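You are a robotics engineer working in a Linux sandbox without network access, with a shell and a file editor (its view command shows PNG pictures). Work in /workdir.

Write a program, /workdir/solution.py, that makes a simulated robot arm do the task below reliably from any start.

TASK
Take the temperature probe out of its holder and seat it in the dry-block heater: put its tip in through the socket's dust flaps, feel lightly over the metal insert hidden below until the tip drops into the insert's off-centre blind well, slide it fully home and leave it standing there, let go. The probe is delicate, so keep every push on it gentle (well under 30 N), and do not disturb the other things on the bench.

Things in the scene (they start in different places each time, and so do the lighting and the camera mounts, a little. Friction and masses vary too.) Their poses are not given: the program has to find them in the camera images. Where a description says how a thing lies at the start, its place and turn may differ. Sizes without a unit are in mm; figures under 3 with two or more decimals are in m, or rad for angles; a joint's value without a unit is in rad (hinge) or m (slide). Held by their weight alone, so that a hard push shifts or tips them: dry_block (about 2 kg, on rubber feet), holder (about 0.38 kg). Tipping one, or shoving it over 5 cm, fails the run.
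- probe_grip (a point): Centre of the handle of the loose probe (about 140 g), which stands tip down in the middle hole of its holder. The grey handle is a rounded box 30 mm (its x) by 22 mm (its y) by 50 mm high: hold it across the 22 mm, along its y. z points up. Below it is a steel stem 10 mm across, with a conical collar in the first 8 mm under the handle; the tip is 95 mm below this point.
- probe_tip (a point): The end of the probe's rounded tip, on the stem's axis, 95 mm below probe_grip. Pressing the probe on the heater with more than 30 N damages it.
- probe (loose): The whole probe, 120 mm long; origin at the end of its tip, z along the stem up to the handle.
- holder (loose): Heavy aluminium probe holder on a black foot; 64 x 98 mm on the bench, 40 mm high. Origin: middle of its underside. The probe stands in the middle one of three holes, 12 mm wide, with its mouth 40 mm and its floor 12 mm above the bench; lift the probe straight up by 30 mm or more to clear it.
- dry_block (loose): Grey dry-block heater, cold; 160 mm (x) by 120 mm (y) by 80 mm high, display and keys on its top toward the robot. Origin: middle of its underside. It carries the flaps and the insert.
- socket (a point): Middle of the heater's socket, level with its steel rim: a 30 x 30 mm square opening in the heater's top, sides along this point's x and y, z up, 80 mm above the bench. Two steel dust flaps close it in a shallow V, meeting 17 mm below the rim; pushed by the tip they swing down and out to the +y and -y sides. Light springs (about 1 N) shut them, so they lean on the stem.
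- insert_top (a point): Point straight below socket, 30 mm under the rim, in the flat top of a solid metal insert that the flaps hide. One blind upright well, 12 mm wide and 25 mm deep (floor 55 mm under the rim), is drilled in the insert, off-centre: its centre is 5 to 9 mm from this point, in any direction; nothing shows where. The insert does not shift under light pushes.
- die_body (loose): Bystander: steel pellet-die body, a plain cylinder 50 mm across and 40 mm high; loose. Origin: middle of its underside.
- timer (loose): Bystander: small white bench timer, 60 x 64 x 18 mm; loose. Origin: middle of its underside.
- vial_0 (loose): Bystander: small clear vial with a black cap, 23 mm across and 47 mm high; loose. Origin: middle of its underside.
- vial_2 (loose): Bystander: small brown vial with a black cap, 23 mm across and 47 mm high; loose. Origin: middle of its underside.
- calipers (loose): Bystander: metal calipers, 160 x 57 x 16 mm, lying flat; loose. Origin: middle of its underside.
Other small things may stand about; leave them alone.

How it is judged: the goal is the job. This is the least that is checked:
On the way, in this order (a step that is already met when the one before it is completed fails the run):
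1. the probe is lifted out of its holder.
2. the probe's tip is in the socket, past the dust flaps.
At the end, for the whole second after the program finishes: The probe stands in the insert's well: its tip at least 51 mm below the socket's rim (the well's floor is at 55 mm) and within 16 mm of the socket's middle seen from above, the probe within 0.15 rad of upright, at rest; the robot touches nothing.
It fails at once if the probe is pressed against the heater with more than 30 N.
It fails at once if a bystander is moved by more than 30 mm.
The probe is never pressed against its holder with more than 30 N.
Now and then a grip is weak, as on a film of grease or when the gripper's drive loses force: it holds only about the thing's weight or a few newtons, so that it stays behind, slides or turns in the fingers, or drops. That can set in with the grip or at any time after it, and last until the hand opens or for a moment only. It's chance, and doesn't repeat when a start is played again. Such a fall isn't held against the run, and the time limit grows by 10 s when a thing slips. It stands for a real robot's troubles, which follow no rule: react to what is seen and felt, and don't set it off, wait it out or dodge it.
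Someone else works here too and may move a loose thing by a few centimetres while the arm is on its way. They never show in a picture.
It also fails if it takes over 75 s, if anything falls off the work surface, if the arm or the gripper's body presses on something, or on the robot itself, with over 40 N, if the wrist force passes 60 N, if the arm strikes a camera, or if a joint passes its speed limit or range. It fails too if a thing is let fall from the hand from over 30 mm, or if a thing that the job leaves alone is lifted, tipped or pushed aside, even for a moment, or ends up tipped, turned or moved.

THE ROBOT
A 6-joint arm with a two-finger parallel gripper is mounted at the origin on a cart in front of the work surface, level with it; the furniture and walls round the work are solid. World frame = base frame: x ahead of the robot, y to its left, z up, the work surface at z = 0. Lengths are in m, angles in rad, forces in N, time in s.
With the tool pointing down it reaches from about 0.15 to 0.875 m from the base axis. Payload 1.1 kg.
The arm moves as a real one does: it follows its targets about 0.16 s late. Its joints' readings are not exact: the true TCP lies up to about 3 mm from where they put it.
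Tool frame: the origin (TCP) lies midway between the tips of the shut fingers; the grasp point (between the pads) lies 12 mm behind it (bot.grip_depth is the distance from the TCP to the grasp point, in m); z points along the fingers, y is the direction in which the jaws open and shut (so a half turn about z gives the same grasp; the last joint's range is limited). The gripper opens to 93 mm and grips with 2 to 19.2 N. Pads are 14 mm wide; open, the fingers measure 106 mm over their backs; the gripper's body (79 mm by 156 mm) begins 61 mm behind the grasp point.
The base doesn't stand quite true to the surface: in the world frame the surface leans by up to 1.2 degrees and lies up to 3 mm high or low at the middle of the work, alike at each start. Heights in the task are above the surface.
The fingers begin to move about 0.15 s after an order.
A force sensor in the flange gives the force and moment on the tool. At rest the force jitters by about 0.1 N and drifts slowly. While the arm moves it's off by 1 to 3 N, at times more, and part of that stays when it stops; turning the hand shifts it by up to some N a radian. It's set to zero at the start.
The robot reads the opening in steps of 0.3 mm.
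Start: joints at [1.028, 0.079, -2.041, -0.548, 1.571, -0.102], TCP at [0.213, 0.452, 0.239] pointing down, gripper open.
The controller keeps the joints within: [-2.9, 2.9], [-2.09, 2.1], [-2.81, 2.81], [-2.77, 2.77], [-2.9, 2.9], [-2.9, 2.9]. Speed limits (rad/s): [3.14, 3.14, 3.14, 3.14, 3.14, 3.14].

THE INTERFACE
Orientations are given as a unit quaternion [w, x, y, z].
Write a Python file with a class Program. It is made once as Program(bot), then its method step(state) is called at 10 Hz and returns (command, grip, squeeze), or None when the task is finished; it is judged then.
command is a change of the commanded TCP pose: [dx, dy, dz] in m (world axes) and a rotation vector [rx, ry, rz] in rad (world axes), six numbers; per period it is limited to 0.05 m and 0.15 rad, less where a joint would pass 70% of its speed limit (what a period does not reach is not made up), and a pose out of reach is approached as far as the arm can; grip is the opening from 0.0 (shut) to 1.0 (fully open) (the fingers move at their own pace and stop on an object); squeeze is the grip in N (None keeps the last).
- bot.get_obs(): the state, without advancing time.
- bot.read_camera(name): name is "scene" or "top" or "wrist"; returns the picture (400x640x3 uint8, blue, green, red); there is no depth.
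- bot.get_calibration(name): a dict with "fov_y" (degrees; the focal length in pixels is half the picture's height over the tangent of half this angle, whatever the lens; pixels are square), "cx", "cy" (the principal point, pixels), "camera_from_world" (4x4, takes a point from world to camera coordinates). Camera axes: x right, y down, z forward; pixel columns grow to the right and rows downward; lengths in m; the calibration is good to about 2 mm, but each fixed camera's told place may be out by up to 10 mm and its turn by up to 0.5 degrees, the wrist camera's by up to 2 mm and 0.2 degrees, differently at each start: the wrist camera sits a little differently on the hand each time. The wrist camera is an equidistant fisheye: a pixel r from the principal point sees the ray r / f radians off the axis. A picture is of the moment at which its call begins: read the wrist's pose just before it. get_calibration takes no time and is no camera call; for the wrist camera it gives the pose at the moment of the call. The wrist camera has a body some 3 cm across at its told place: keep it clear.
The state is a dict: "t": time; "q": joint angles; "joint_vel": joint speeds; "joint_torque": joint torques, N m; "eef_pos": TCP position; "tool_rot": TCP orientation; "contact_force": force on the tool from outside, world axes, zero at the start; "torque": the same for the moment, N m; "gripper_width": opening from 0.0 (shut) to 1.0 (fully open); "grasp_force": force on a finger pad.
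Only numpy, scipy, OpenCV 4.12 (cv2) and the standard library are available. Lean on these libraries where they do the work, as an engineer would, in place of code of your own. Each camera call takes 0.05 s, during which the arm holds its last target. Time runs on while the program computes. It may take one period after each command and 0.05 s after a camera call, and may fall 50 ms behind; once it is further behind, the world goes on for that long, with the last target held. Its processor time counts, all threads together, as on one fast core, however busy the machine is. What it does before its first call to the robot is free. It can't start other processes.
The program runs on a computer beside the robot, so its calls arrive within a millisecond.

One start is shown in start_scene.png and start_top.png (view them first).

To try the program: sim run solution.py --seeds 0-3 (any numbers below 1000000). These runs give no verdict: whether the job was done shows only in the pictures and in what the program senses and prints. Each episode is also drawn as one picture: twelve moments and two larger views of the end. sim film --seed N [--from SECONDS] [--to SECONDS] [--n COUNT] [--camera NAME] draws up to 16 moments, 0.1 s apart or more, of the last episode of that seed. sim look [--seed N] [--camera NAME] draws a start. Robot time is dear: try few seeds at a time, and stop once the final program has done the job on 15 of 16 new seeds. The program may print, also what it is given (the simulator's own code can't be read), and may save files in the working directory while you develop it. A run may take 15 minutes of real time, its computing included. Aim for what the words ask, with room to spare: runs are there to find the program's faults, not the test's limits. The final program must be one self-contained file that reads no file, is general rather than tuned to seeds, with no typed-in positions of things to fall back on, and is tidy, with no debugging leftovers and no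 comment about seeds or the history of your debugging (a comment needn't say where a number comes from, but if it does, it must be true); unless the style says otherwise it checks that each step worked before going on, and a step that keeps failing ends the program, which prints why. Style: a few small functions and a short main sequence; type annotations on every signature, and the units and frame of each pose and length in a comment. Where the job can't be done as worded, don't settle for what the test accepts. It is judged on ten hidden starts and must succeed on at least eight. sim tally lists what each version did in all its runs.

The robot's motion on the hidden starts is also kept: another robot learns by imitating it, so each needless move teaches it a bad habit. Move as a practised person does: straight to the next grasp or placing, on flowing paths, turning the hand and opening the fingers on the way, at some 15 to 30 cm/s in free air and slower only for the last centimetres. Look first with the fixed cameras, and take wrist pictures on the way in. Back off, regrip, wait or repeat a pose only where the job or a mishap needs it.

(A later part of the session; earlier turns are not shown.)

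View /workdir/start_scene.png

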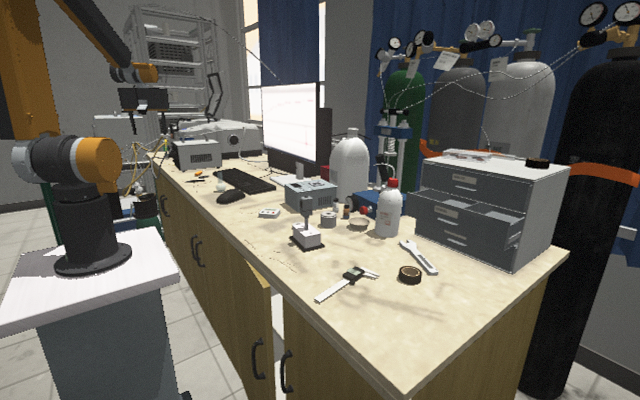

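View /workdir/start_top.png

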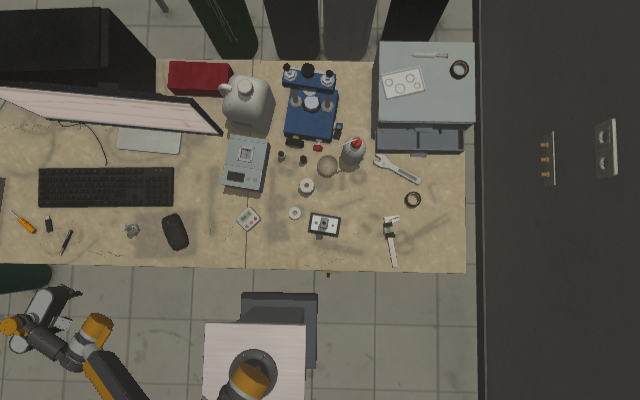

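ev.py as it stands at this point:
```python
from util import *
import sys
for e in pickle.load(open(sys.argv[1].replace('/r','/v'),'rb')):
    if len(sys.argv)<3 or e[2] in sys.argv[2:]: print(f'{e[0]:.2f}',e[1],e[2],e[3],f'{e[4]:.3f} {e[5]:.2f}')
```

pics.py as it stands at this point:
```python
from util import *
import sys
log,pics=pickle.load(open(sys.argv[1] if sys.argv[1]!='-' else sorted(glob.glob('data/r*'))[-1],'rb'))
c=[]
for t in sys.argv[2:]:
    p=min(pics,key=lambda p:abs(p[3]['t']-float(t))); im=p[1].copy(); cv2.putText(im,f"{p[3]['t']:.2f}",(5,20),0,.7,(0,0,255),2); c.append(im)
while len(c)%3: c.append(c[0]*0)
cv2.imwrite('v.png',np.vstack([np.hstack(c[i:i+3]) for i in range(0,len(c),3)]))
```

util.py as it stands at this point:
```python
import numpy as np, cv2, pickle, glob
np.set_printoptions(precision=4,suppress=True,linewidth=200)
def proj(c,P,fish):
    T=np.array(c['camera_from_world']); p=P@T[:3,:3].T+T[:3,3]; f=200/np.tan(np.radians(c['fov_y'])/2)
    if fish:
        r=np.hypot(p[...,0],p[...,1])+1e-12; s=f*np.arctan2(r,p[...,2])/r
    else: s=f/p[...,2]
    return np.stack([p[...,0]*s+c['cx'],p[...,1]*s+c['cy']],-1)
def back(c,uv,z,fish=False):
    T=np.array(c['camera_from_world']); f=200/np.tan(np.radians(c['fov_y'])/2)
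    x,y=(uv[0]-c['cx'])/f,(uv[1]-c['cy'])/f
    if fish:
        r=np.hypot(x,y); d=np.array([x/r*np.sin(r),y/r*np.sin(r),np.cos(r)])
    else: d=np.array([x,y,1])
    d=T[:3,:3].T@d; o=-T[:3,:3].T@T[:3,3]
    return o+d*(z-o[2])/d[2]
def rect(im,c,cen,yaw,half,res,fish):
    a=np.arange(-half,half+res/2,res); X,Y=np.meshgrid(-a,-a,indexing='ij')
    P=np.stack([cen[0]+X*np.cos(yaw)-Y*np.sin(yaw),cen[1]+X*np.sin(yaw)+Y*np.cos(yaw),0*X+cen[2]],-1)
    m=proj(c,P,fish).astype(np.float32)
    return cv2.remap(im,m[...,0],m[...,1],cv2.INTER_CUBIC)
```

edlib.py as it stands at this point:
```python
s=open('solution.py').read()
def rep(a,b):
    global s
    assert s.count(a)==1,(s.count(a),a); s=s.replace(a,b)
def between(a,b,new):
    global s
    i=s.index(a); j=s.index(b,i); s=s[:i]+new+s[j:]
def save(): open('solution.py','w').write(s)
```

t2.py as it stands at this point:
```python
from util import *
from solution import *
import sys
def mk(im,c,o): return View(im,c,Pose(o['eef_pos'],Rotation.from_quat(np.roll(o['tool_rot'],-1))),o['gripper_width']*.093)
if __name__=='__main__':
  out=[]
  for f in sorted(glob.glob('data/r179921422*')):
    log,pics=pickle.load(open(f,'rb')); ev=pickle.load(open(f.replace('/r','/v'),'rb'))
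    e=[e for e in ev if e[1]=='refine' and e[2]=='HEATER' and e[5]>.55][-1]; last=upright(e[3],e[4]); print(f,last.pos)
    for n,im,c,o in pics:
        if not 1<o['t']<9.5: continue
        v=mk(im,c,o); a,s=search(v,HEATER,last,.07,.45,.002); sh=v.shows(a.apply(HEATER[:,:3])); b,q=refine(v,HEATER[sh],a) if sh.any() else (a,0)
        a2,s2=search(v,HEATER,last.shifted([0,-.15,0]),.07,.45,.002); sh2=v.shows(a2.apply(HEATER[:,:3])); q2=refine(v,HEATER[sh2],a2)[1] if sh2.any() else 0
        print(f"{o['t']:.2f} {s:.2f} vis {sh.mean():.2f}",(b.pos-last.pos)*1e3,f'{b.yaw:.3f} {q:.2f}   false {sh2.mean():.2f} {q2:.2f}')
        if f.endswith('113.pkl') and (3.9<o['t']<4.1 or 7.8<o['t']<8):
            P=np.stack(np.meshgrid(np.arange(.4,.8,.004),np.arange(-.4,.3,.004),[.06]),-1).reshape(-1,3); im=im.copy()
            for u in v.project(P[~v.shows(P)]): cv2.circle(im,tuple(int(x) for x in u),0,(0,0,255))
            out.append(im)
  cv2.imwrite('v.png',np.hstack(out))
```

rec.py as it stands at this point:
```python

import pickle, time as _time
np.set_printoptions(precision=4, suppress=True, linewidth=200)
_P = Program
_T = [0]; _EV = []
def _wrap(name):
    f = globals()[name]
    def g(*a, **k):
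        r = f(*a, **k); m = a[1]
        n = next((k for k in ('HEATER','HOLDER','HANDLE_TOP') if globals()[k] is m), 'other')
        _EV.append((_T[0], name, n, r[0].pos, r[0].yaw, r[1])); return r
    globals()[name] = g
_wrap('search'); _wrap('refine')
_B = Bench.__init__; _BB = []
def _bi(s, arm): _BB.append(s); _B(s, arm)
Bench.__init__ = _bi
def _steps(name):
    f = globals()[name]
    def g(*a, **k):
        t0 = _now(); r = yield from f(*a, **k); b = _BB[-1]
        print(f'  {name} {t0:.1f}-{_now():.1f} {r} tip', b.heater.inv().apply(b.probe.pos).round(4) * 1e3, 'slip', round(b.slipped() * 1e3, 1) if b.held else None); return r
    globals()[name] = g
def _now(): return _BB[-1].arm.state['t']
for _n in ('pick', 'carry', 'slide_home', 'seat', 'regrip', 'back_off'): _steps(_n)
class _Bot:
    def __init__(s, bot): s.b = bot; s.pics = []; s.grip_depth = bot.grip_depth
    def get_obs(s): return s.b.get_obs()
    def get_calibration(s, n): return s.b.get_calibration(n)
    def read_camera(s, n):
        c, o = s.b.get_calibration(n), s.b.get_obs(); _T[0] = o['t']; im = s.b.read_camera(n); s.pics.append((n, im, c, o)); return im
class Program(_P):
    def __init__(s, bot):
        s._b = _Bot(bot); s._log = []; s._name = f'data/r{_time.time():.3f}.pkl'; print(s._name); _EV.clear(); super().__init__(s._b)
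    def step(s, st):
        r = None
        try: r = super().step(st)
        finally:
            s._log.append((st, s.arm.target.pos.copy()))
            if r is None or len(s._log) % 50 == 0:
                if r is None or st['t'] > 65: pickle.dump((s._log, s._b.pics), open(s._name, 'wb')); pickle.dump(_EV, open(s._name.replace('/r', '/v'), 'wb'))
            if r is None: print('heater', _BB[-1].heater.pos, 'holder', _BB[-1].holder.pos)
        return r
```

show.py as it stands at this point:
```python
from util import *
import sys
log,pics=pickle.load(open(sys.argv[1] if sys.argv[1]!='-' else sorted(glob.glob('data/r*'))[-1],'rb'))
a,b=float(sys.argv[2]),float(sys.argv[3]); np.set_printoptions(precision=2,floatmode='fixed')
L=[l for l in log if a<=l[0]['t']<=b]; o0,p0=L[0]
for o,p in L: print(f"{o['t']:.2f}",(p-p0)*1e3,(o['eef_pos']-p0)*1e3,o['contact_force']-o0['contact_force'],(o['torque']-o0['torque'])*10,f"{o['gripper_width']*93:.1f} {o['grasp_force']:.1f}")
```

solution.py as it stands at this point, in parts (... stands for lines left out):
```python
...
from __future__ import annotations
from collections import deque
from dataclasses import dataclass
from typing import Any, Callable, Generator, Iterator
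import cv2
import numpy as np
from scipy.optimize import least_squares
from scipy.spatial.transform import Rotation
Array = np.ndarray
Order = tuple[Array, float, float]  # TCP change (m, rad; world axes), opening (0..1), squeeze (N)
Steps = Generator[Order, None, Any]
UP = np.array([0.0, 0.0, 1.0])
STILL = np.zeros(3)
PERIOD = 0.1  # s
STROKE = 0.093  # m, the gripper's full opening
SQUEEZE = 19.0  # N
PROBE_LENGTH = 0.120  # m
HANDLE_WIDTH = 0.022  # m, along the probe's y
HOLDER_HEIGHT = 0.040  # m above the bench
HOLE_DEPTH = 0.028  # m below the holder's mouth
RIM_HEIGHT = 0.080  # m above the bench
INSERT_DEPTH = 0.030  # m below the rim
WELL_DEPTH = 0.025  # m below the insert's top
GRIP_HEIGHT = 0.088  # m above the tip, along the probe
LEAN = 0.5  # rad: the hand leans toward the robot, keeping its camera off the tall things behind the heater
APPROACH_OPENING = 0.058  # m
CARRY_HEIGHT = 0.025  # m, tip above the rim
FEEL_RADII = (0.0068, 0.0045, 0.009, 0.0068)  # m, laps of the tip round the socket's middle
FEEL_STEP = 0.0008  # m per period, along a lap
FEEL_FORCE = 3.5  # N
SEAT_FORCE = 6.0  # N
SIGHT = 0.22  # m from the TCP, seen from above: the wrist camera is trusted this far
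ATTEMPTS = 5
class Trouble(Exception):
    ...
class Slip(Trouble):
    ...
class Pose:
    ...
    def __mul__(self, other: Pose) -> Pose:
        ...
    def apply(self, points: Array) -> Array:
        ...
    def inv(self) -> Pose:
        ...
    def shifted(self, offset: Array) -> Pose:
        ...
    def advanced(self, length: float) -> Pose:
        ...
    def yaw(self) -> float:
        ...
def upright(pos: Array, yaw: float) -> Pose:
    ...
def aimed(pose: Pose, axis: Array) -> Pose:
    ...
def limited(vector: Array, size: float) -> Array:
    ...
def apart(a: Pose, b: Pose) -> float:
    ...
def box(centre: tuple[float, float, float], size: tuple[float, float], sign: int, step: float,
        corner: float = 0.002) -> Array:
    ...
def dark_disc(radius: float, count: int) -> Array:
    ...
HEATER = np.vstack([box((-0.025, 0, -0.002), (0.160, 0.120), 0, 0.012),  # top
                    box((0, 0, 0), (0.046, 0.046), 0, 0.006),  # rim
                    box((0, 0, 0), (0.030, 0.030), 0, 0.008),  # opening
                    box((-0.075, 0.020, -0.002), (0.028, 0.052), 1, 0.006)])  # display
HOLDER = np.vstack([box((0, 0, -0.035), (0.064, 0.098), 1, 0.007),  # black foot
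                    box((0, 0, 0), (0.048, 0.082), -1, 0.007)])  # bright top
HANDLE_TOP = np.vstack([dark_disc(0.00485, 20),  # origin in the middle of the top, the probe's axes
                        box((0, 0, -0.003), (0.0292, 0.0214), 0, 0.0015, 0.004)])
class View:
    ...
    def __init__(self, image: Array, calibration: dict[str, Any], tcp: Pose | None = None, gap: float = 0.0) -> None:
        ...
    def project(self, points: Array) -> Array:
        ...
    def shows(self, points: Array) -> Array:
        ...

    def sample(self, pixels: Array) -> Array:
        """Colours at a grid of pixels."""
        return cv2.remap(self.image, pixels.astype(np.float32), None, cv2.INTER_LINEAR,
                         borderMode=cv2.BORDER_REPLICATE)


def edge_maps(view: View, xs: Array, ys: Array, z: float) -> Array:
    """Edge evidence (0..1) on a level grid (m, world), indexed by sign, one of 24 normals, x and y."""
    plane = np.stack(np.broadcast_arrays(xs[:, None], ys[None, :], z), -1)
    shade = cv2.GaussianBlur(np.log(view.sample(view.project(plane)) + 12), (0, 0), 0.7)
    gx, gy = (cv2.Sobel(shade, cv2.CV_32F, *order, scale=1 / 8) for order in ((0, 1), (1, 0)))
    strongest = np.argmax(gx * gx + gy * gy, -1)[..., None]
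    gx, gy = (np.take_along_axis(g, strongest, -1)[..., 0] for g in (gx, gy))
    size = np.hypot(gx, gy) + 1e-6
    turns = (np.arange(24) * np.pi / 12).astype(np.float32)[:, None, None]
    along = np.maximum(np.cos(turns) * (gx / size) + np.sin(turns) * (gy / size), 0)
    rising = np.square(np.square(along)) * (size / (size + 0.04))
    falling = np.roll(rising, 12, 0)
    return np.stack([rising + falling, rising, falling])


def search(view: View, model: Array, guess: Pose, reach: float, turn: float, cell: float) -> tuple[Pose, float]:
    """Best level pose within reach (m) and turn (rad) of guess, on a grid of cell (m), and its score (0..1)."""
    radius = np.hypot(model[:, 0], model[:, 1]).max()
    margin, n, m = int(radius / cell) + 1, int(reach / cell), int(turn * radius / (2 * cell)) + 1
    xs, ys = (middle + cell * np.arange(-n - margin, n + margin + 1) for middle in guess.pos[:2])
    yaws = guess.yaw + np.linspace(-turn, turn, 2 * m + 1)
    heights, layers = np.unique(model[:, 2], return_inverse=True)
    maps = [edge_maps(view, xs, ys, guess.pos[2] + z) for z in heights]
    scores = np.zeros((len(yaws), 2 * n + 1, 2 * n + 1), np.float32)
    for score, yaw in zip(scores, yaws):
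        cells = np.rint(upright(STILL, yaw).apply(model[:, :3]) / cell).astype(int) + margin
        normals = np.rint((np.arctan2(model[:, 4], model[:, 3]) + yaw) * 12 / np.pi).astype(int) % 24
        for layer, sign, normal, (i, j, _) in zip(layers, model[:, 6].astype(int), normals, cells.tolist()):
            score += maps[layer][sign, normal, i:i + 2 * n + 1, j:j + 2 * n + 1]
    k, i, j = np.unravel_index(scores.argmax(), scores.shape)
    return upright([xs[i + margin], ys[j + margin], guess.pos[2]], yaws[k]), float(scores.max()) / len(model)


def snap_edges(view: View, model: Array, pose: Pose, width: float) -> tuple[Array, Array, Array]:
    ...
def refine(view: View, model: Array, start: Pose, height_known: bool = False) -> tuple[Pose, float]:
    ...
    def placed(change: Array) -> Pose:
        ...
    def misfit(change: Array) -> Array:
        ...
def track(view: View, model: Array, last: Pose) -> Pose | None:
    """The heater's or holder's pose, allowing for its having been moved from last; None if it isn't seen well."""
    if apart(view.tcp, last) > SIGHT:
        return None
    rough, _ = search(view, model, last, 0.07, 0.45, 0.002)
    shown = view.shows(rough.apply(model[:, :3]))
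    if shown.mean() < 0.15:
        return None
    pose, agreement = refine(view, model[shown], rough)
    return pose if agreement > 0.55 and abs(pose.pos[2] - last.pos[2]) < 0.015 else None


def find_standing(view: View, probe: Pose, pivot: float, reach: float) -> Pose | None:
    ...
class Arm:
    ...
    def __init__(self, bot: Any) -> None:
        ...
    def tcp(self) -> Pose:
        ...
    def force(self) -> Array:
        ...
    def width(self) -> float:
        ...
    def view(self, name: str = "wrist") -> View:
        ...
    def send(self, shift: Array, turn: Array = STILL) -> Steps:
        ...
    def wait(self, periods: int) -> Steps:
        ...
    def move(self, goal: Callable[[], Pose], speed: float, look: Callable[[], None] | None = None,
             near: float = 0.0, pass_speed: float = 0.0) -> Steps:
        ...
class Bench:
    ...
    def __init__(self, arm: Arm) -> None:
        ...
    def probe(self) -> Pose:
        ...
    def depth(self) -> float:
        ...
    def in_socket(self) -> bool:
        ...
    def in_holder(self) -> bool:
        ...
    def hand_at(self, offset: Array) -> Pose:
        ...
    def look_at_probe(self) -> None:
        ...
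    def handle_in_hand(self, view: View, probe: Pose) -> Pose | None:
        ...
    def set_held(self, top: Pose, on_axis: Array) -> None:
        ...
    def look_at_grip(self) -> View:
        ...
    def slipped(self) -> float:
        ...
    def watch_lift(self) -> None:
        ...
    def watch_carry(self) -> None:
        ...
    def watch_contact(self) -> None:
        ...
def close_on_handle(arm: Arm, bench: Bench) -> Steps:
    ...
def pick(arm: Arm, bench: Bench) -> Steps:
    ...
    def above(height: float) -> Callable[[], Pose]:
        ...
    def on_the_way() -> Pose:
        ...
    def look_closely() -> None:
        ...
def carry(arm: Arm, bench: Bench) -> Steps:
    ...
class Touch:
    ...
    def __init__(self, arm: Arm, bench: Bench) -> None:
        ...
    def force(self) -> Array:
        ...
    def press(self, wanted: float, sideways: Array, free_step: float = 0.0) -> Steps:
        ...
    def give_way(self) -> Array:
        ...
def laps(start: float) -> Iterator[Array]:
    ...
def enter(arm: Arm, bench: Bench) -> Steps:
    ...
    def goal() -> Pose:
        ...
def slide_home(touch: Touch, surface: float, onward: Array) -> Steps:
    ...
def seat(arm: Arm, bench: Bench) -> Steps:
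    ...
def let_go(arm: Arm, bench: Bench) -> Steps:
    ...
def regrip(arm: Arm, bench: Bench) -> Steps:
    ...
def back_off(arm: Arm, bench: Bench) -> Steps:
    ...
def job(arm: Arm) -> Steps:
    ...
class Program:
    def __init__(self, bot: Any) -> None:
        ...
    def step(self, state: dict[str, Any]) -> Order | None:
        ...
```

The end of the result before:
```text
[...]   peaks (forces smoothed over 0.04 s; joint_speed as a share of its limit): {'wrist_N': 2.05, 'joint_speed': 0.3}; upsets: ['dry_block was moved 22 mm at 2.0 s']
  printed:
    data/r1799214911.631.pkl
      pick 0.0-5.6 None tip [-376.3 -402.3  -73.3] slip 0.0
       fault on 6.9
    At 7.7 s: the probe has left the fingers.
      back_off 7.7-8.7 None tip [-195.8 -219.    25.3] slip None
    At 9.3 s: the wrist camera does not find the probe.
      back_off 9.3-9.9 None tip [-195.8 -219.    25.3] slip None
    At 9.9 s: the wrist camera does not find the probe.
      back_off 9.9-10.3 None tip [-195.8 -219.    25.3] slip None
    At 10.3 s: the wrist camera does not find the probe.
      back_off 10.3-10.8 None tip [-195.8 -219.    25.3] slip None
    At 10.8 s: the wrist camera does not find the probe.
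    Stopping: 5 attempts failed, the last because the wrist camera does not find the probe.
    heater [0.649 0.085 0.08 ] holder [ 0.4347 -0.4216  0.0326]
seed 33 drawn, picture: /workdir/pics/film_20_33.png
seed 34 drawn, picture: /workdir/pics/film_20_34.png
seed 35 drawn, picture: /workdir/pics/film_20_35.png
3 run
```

```bash
cd /workdir; python3 show.py data/r1799214837.893.pkl 5 7.3;python3 ev.py data/r1799214837.893.pkl HANDLE_TOP | awk '$1>4 && $1<7.5'; python3 show.py data/r1799214672.963.pkl 8.2 11;  python3 ev.py data/r1799214672.963.pkl HANDLE_TOP HEATER| awk '$1>7 && $1<12' | grep refine;  python3 pics.py data/r1799214672.963.pkl 8.6 9 9.6 10.1 10.7 11.9 13 15 16.1; cp v.png v2.png; python3 -c "
from util import *
a=[cv2.imread(f'pics/film_20_{s}.png')[675:] for s in (33,34,35)]
cv2.imwrite('v.png',np.vstack(a))"
```

View /workdir/v2.png

View /workdir/v.png

```text
5.05 [0.00 0.00 0.00] [ 0.12 -0.23  0.87] [0.00 0.00 0.00] [0.00 0.00 0.00] 21.9 19.0
5.15 [ 0.64 -0.44  7.96] [ 0.15 -0.23  0.82] [-0.38 -0.07  0.68] [-0.28 -0.02 -0.05] 21.9 19.0
5.30 [ 1.91 -1.31 23.89] [ 0.20 -0.14  0.75] [-0.02 -0.57  0.96] [-0.85 -0.68 -0.20] 21.9 19.0
5.40 [ 3.18 -2.18 39.81] [-0.24  0.50  3.14] [-0.50  0.43 -0.91] [ 0.69 -0.22  0.27] 22.5 0.0
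5.50 [ 4.34 -2.75 47.75] [ 0.36  0.32 14.40] [-0.93  1.23 -0.61] [ 0.66 -0.36  0.12] 23.0 0.0
5.65 [ 5.15 -2.95 47.69] [ 2.59 -1.20 35.43] [ 0.02 -0.30  0.60] [ 0.49 -0.64  0.16] 23.0 0.0
5.75 [ 5.42 -2.73 39.70] [ 3.49 -1.70 42.92] [-0.29 -0.26  0.14] [ 0.58 -0.40  0.14] 23.0 0.0
5.85 [ 5.69 -2.52 31.71] [ 4.72 -2.42 46.67] [-0.09  0.26  0.60] [ 0.42 -0.71  0.16] 23.0 0.0
5.95 [ 5.96 -2.30 23.72] [ 6.10 -3.07 45.28] [-0.19  0.48  7.12] [-0.35 -5.77  0.26] 20.6 19.1
6.05 [ 6.23 -2.09 15.72] [ 9.98 -5.29 44.21] [-2.58  2.70 23.74] [  0.43 -13.33   1.08] 20.6 19.2
6.15 [ 6.32 -2.02 13.13] [13.78 -7.81 43.22] [-3.30  2.92 39.09] [ -3.15 -22.07   1.53] 20.8 19.4
6.25 [ 6.32 -2.02 13.13] [15.57 -8.85 38.45] [-2.82  2.42 37.90] [ -3.38 -23.90   1.42] 21.7 19.5
6.35 [ 6.32 -2.02 13.13] [16.00 -8.44 33.57] [-2.67  3.89 38.64] [ -1.41 -24.86   1.74] 21.9 19.3
6.45 [ 6.32 -2.02 13.13] [10.20 -5.05 21.54] [-0.69  0.87 -1.48] [ 1.18 -0.51  0.43] 28.4 0.0
6.55 [ 6.32 -2.02 13.13] [ 6.71 -1.85 13.84] [-0.54  0.29  0.10] [ 0.55 -0.26  0.17] 51.4 0.0
6.65 [ 6.70 -1.79 21.38] [ 6.70 -1.79 13.38] [-0.16  0.05 -0.02] [ 0.53 -0.51  0.16] 57.1 0.0
6.75 [ 6.70 -1.79 36.38] [ 6.69 -1.79 13.45] [ 0.10  0.25 -0.02] [ 0.48 -0.52  0.19] 57.9 0.0
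6.85 [ 6.70 -1.79 51.38] [ 6.09 -1.22 16.46] [-0.13  0.75 -0.66] [ 0.54 -0.25  0.26] 57.9 0.0
6.95 [ 6.70 -1.79 66.38] [ 6.26 -1.37 28.02] [ 0.10 -0.80 -0.19] [ 0.57 -0.48  0.12] 57.9 0.0
7.05 [ 6.70 -1.79 80.55] [ 6.15 -1.29 42.49] [-0.50  0.83 -0.72] [ 0.58 -0.38  0.24] 57.9 0.0
7.15 [ 6.70 -1.79 89.90] [ 5.93 -1.06 57.18] [ 0.06  0.30 -1.29] [ 0.75 -0.34  0.13] 57.9 0.0
7.25 [ 6.51 -2.12 91.26] [ 6.04 -1.14 71.74] [ 0.22 -0.32 -0.25] [ 0.57 -0.53  0.07] 57.9 0.0
4.30 search HANDLE_TOP [ 0.456  -0.3206  0.1231] -0.295 0.73
4.30 refine HANDLE_TOP [ 0.4562 -0.3203  0.1227] -0.326 0.64
4.30 refine HANDLE_TOP [ 0.4562 -0.3203  0.1227] -0.325 0.66
5.15 refine HANDLE_TOP [ 0.4571 -0.3214  0.1254] -0.338 0.93
5.50 refine HANDLE_TOP [ 0.4572 -0.3208  0.1262] -0.331 0.76
7.25 search HANDLE_TOP [ 0.4575 -0.32    0.1271] -0.393 0.75
7.25 refine HANDLE_TOP [ 0.4579 -0.3205  0.1266] -0.460 0.74
7.25 refine HANDLE_TOP [ 0.4579 -0.3205  0.1266] -0.473 0.76
8.22 [0.00 0.00 0.00] [-0.31  3.17  9.82] [0.00 0.00 0.00] [0.00 0.00 0.00] 21.9 2.0
8.38 [ 0.80 -1.31 -5.80] [0.45 5.10 2.24] [ 0.11 -1.27 -1.28] [-0.46  0.33 -0.10] 21.9 2.0
8.47 [  1.61  -2.61 -11.60] [1.01 3.41 1.50] [-0.11 -0.72 -0.15] [-0.25 -0.01 -0.18] 21.9 2.0
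8.57 [  1.23  -7.24 -15.40] [ 1.36  0.55 -1.59] [ 0.10 -0.64 -0.13] [-0.25  0.10 -0.17] 21.9 2.0
8.72 [  2.11  -8.08 -21.28] [  1.53  -2.09 -10.04] [ 0.13 -0.96 -1.10] [-0.16  0.13 -0.03] 21.9 2.0
8.82 [  2.99  -8.92 -27.15] [  1.59  -4.76 -13.30] [ 0.20 -0.77 -0.65] [-0.35  0.01 -0.09] 21.9 2.0
8.93 [  3.87  -9.75 -33.03] [  2.16  -7.12 -17.63] [ 0.20 -0.38 -0.24] [-0.31 -0.07 -0.12] 21.9 2.0
9.07 [  4.75 -10.59 -38.90] [  2.48  -8.19 -26.01] [ 0.05 -0.01 -0.33] [ 1.76 -0.10  0.62] 23.3 2.1
9.18 [  5.62 -11.43 -44.78] [  3.14  -8.81 -30.34] [0.86 0.61 0.70] [ 2.05 -0.98  0.69] 23.5 2.1
9.28 [  7.32 -10.67 -50.49] [  4.01  -9.72 -35.87] [0.50 0.33 0.30] [ 1.91 -0.50  0.68] 24.1 2.1
9.43 [  8.03 -10.35 -52.89] [  5.22 -10.90 -43.67] [ 0.46  0.19 -0.71] [1.81 0.14 0.52] 24.6 2.1
9.53 [  8.03 -10.35 -53.30] [  7.72 -10.96 -46.12] [0.66 0.77 1.00] [ 2.11 -0.21  0.82] 24.6 2.1
9.62 [  7.95 -11.25 -52.95] [  9.33 -11.50 -48.86] [ 0.59 -0.19  3.81] [ 0.58 -4.48  0.08] 24.9 2.0
9.72 [  5.17 -11.38 -50.09] [  9.75 -11.47 -50.16] [-0.07 -0.14  3.67] [ 0.59 -4.35  0.09] 25.2 2.0
9.88 [  4.62 -11.41 -49.52] [  9.22 -11.48 -50.27] [ 1.45 -0.20  2.91] [ 1.13 -4.18  0.18] 25.2 2.1
9.97 [  4.62 -11.41 -49.52] [  7.03 -11.36 -49.85] [ 0.70 -0.30  1.41] [ 1.48 -2.79  0.42] 24.9 2.2
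10.07 [  4.62 -11.41 -49.52] [  5.37 -11.32 -49.61] [-0.16 -0.03  3.00] [ 1.24 -2.86  0.45] 24.9 2.1
10.18 [  4.62 -11.41 -49.52] [  4.88 -11.34 -49.50] [-0.14  0.17  2.87] [ 1.16 -2.44  0.42] 24.9 2.1
10.32 [  4.62 -11.41 -49.52] [  4.63 -10.87 -49.26] [-0.29  1.48  2.23] [ 2.61 -1.64  1.14] 24.1 17.3
10.43 [  4.62 -11.41 -49.52] [  4.48 -11.40 -49.51] [ 0.22 -1.00  0.43] [-0.47 -0.47 -0.31] 26.0 0.2
10.53 [  4.62 -11.41 -49.52] [  4.38 -11.34 -49.71] [-0.03 -1.01  1.38] [ 0.10 -1.29 -0.19] 25.4 16.2
10.62 [  4.62 -11.41 -49.52] [  4.38 -11.30 -49.68] [-0.10 -0.47  1.19] [ 0.07 -1.11 -0.09] 25.4 16.2
10.72 [  4.62 -11.41 -49.52] [  4.38 -11.29 -49.67] [-0.11 -0.58  0.92] [ 0.17 -1.01  0.03] 25.4 16.2
10.88 [  4.62 -11.41 -49.52] [  4.37 -11.24 -49.66] [-0.07 -0.75  0.93] [-0.12 -0.89 -0.11] 25.4 16.1
10.97 [  4.62 -11.41 -49.52] [  4.37 -11.23 -49.68] [-0.21 -0.52  0.58] [-0.45 -0.52 -0.12] 31.7 0.0
7.17 refine HANDLE_TOP [ 0.632  -0.0395  0.2274] 0.101 0.79
7.53 refine HANDLE_TOP [0.6484 0.0339 0.2293] 0.038 0.80
7.88 refine HANDLE_TOP [0.6593 0.1024 0.2304] 0.026 0.79
8.22 refine HANDLE_TOP [0.6637 0.1369 0.2262] 0.014 0.81
8.57 refine HANDLE_TOP [0.6657 0.1344 0.2176] 0.001 0.76
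8.93 refine HANDLE_TOP [0.6663 0.1267 0.1989] 0.020 0.80
9.28 refine HANDLE_TOP [0.6701 0.1239 0.1872] -0.040 0.40
9.28 refine HANDLE_TOP [0.6701 0.1212 0.1788] -0.131 0.73
9.72 refine HANDLE_TOP [0.6741 0.1182 0.1624] -0.160 0.63
9.72 refine HANDLE_TOP [0.6759 0.118  0.1655] -0.188 0.79
10.18 refine HANDLE_TOP [0.6688 0.1181 0.1671] -0.176 0.74
10.72 refine HANDLE_TOP [0.6689 0.1172 0.1659] -0.227 0.73
11.68 refine HANDLE_TOP [0.6584 0.1455 0.1623] -0.207 0.49
11.68 refine HANDLE_TOP [0.6584 0.1456 0.1622] -0.206 0.47
```

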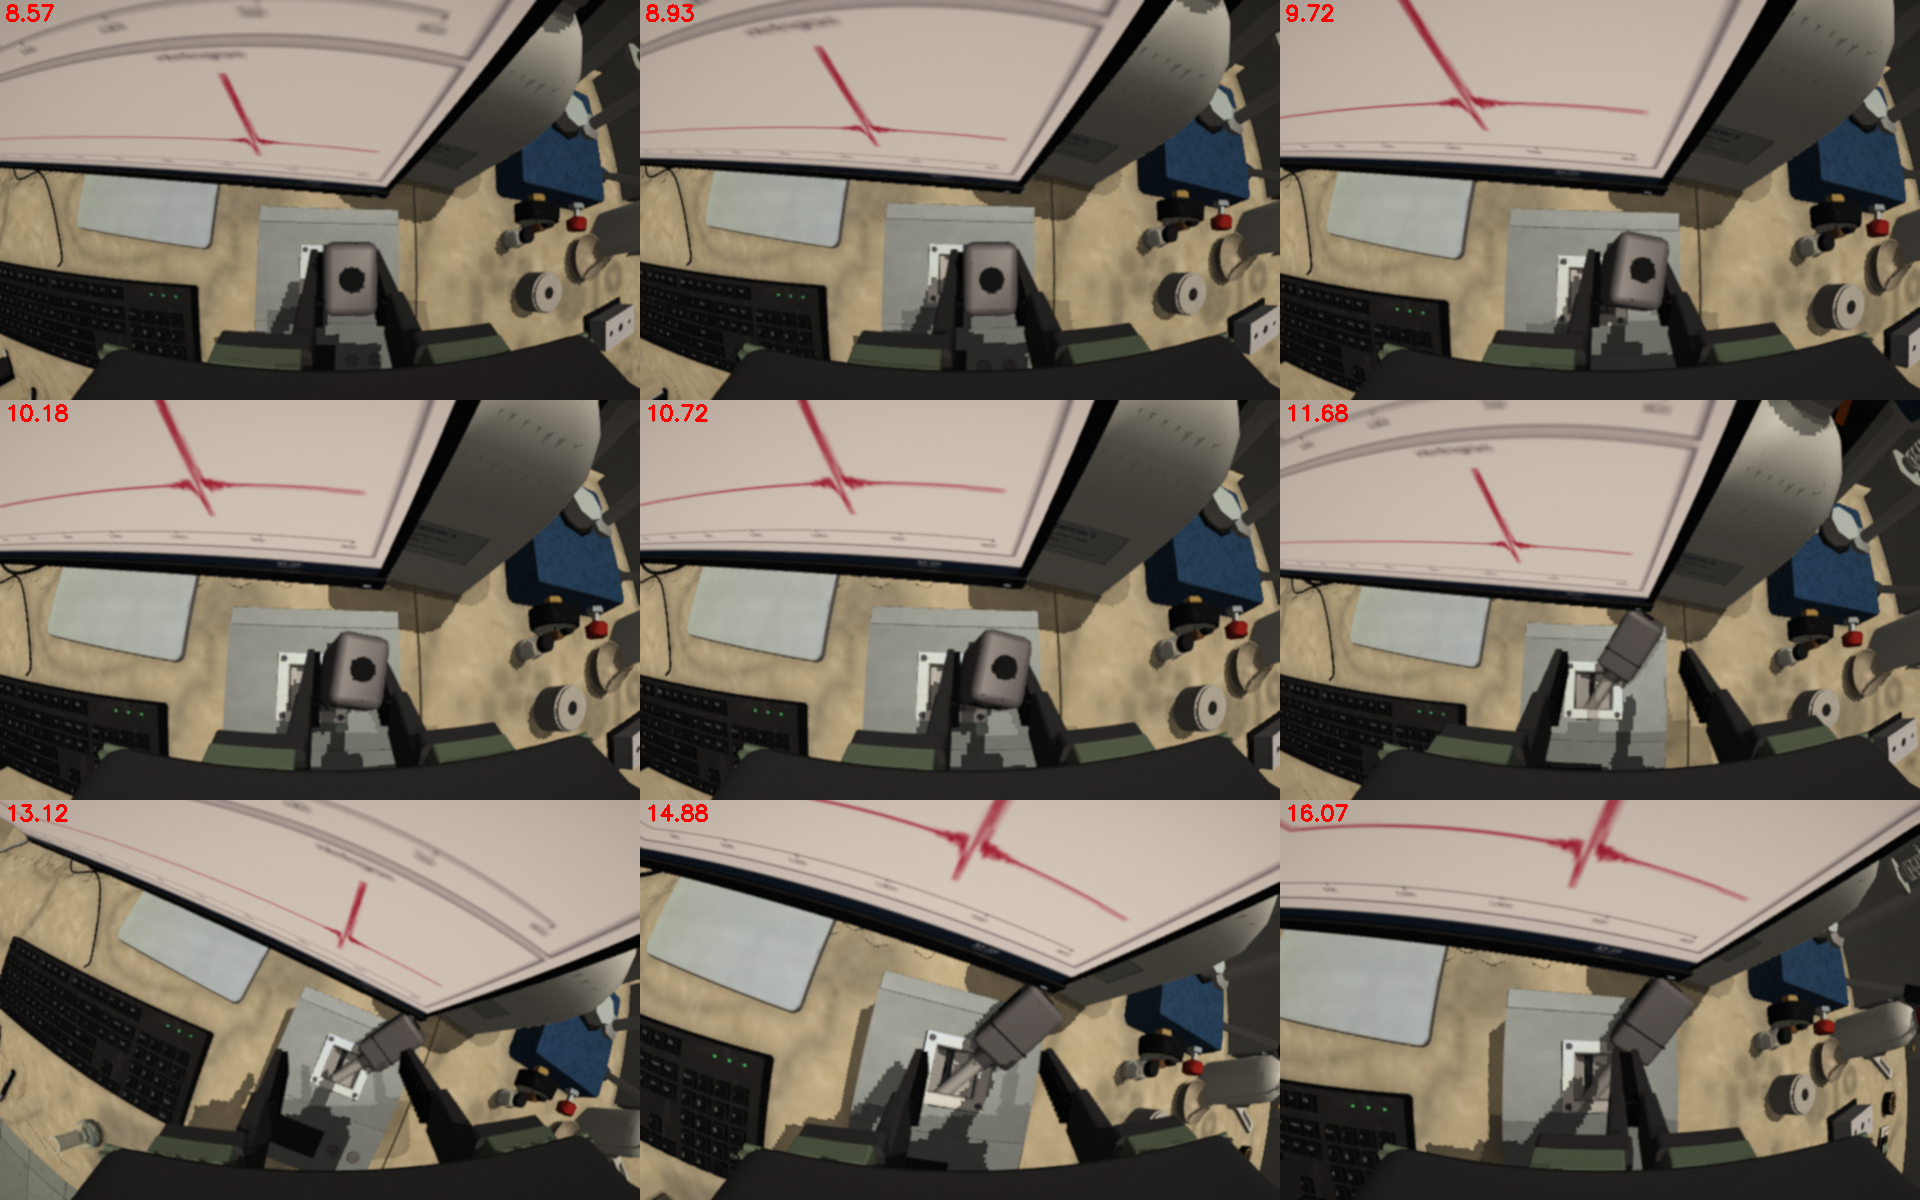

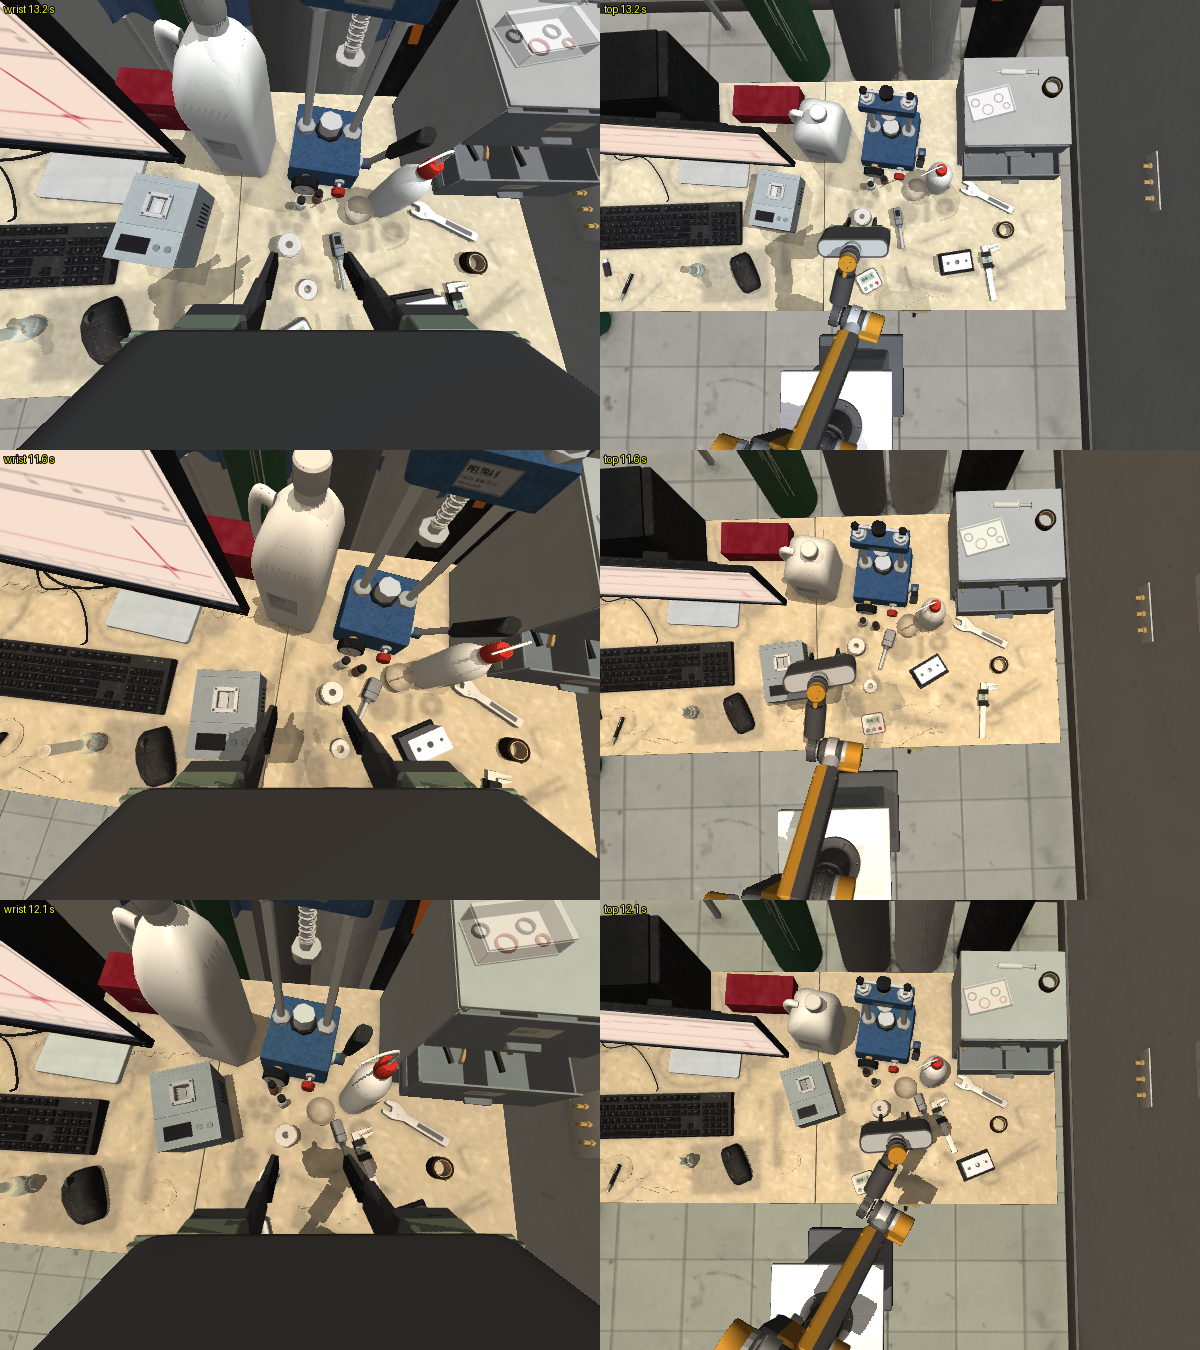

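```bash
cd /workdir; python3 ev.py data/r1799214672.963.pkl HEATER other | awk '$1>7 && $1<9.5'; python3 - <<'E'
from edlib import *
rep("def edge_maps(view: View, xs: Array, ys: Array, z: float) -> Array:","def edge_maps(view: View, xs: Array, ys: Array, z: float, past_hand: bool) -> Array:")
rep('''    rising = np.square(np.square(along)) * (size / (size + 0.04))
''','''    shown = view.shows(plane.reshape(-1, 3)).reshape(size.shape) if past_hand else True
    rising = np.square(np.square(along)) * (shown * size / (size + 0.04))
''')
rep('''def search(view: View, model: Array, guess: Pose, reach: float, turn: float, cell: float) -> tuple[Pose, float]:
    """Best level pose within reach (m) and turn (rad) of guess, on a grid of cell (m), and its score (0..1)."""''','''def search(view: View, model: Array, guess: Pose, reach: float, turn: float, cell: float,
           past_hand: bool = False) -> tuple[Pose, float]:
    """Best level pose within reach (m) and turn (rad) of guess, on a grid of cell (m), and its score (0..1).

    With past_hand, the edges of the hand and of the handle in it don't count.
    """''')
rep("guess.pos[2] + z) for","guess.pos[2] + z, past_hand) for")
rep("0.07, 0.45, 0.002)","0.07, 0.45, 0.002, past_hand=True)")
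save()
E
python3 - <<'E'
s=open('rec.py').read()
s=s.replace("s.pics.append((n, im, c, o))","s.pics.append((n, im.copy(), c, o))").replace("pickle.dump((s._log, s._b.pics), open","pickle.dump((s._log, [(n, cv2.imencode('.jpg', i, [1, 97])[1], c, o) for n, i, c, o in s._b.pics]), open")
open('rec.py','w').write(s)
E
cat >> util.py <<'E'
def load(f):
    if f=='-': f=sorted(glob.glob('data/r*'))[-1]
    log,pics=pickle.load(open(f,'rb'))
    return log,[(n,i if i.ndim==3 else cv2.imdecode(i,1),c,o) for n,i,c,o in pics]
E
sed -i "s/^log,pics=pickle.load.*/log,pics=load(sys.argv[1])/" pics.py
cat > t4.py <<'E'
from t2 import *
import time
for f in sorted(glob.glob('data/r17992144*')+glob.glob('data/r17992145*')+['data/r1799214672.963.pkl']):
    log,pics=load(f); ev=pickle.load(open(f.replace('/r','/v'),'rb')); last=upright(ev[0][3],ev[0][4]); print(f)
    for n,im,c,o in pics[1:]:
        if not 6.3<o['t']<9.5: continue
        t=time.time(); r=track(mk(im,c,o),HEATER,last); last=r or last
        if o['t']>7.2: print(f"  {o['t']:.2f}",r and r.pos,r and round(r.yaw,3),f'{time.time()-t:.3f}')
E
python3 t4.py; cat solution.py rec.py > dev.py; sim run dev.py --seeds 30-31
```

```text
7.17 search HEATER [0.666 0.123 0.08 ] -0.032 0.66
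7.17 refine other [0.6661 0.1227 0.0814] -0.018 0.93
7.53 search HEATER [0.6661 0.1407 0.0814] -0.018 0.60
7.53 refine other [0.6654 0.1409 0.0816] -0.024 0.81
7.88 search HEATER [0.6654 0.1429 0.0816] -0.024 0.41
7.88 refine other [0.6644 0.1416 0.0799] -0.027 0.94
8.22 search HEATER [0.6644 0.1236 0.0799] 0.005 0.39
8.22 refine other [0.6633 0.1246 0.0796] -0.014 0.66
8.57 search HEATER [0.6653 0.1226 0.0796] 0.018 0.40
8.57 refine other [0.6655 0.1207 0.0665] -0.019 0.58
8.93 search HEATER [0.6875 0.1807 0.0665] -0.051 0.36
8.93 refine other [0.6867 0.1806 0.0662] -0.030 0.27
9.28 search HEATER [0.6955 0.1807 0.0665] -0.051 0.37
9.28 refine other [0.6968 0.1806 0.0659] -0.091 0.29
data/r1799214481.126.pkl
  7.35 [0.5582 0.1051 0.0805] -0.292 0.060
  7.70 [0.5571 0.1059 0.0785] -0.287 0.041
  8.05 [0.5733 0.0961 0.0783] -0.292 0.039
  8.40 [0.5736 0.0956 0.0773] -0.293 0.041
  8.75 [0.5733 0.0956 0.0774] -0.291 0.040
  9.10 None None 0.042
data/r1799214533.972.pkl
  7.40 [0.6872 0.0985 0.0788] -0.299 0.044
  7.75 None None 0.043
  8.10 None None 0.046
  8.45 None None 0.048
  8.90 None None 0.043
  9.35 None None 0.044
data/r1799214533.973.pkl
  7.46 None None 0.036
  7.81 None None 0.036
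  8.16 None None 0.036
  8.51 None None 0.036
  8.96 None None 0.036
  9.41 None None 0.036
data/r1799214533.990.pkl
  7.46 None None 0.042
  7.81 None None 0.042
  8.26 None None 0.040
  8.71 None None 0.039
  9.16 None None 0.040
data/r1799214534.066.pkl
  7.40 [0.6709 0.1168 0.0815] -0.285 0.044
  7.75 [0.6702 0.1173 0.0805] -0.286 0.041
  8.10 None None 0.038
  8.45 None None 0.038
  8.80 None None 0.037
  9.15 None None 0.038
data/r1799214579.346.pkl
  7.55 None None 0.039
  8.00 None None 0.041
  8.45 None None 0.039
  8.90 None None 0.038
  9.35 None None 0.038
data/r1799214672.963.pkl
  7.53 [0.6654 0.1409 0.0816] -0.024 0.037
  7.88 [0.6644 0.1416 0.0799] -0.027 0.036
  8.22 None None 0.039
  8.57 None None 0.038
  8.93 None None 0.039
  9.28 None None 0.041
seed 30: ran (17.51 s, 0.21 s of it while the program computed)
  peaks (forces smoothed over 0.04 s; joint_speed as a share of its limit): {'wrist_N': 6.24, 'joint_speed': 0.21}
  printed:
    data/r1799215016.028.pkl
      pick 0.0-5.2 None tip [ -84.9 -322.3  -72.2] slip 0.0
      carry 5.2-7.6 None tip [ -4.3 -19.4  25.9] slip 0.0
      slide_home 12.7-15.2 True tip [ -5.9   1.9 -56.4] slip 0.0
      seat 8.7-15.2 None tip [ -5.9   1.9 -56.4] slip 0.0
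    The probe is seated.
    heater [0.559  0.0349 0.0794] holder [ 0.4957 -0.3001  0.031 ]
seed 31: ran (16.35 s, 0.2 s of it while the program computed)
  peaks (forces smoothed over 0.04 s; joint_speed as a share of its limit): {'wrist_N': 5.61, 'joint_speed': 0.32}; upsets: ['dry_block was moved 18 mm at 7.0 s']
  printed:
    data/r1799215015.950.pkl
      pick 0.0-4.9 None tip [-123.7 -413.9  -74.8] slip 0.0
      carry 4.9-7.8 None tip [ -1.  -18.3  27.6] slip 0.0
      slide_home 11.9-14.1 True tip [  1.4   4.7 -57.5] slip 0.0
      seat 8.9-14.1 None tip [  1.4   4.7 -57.5] slip 0.0
    The probe is seated.
    heater [0.6643 0.1415 0.08  ] holder [ 0.5535 -0.2851  0.0366]
seed 30 drawn, picture: /workdir/pics/film_22_30.png
seed 31 drawn, picture: /workdir/pics/film_22_31.png
2 run
```

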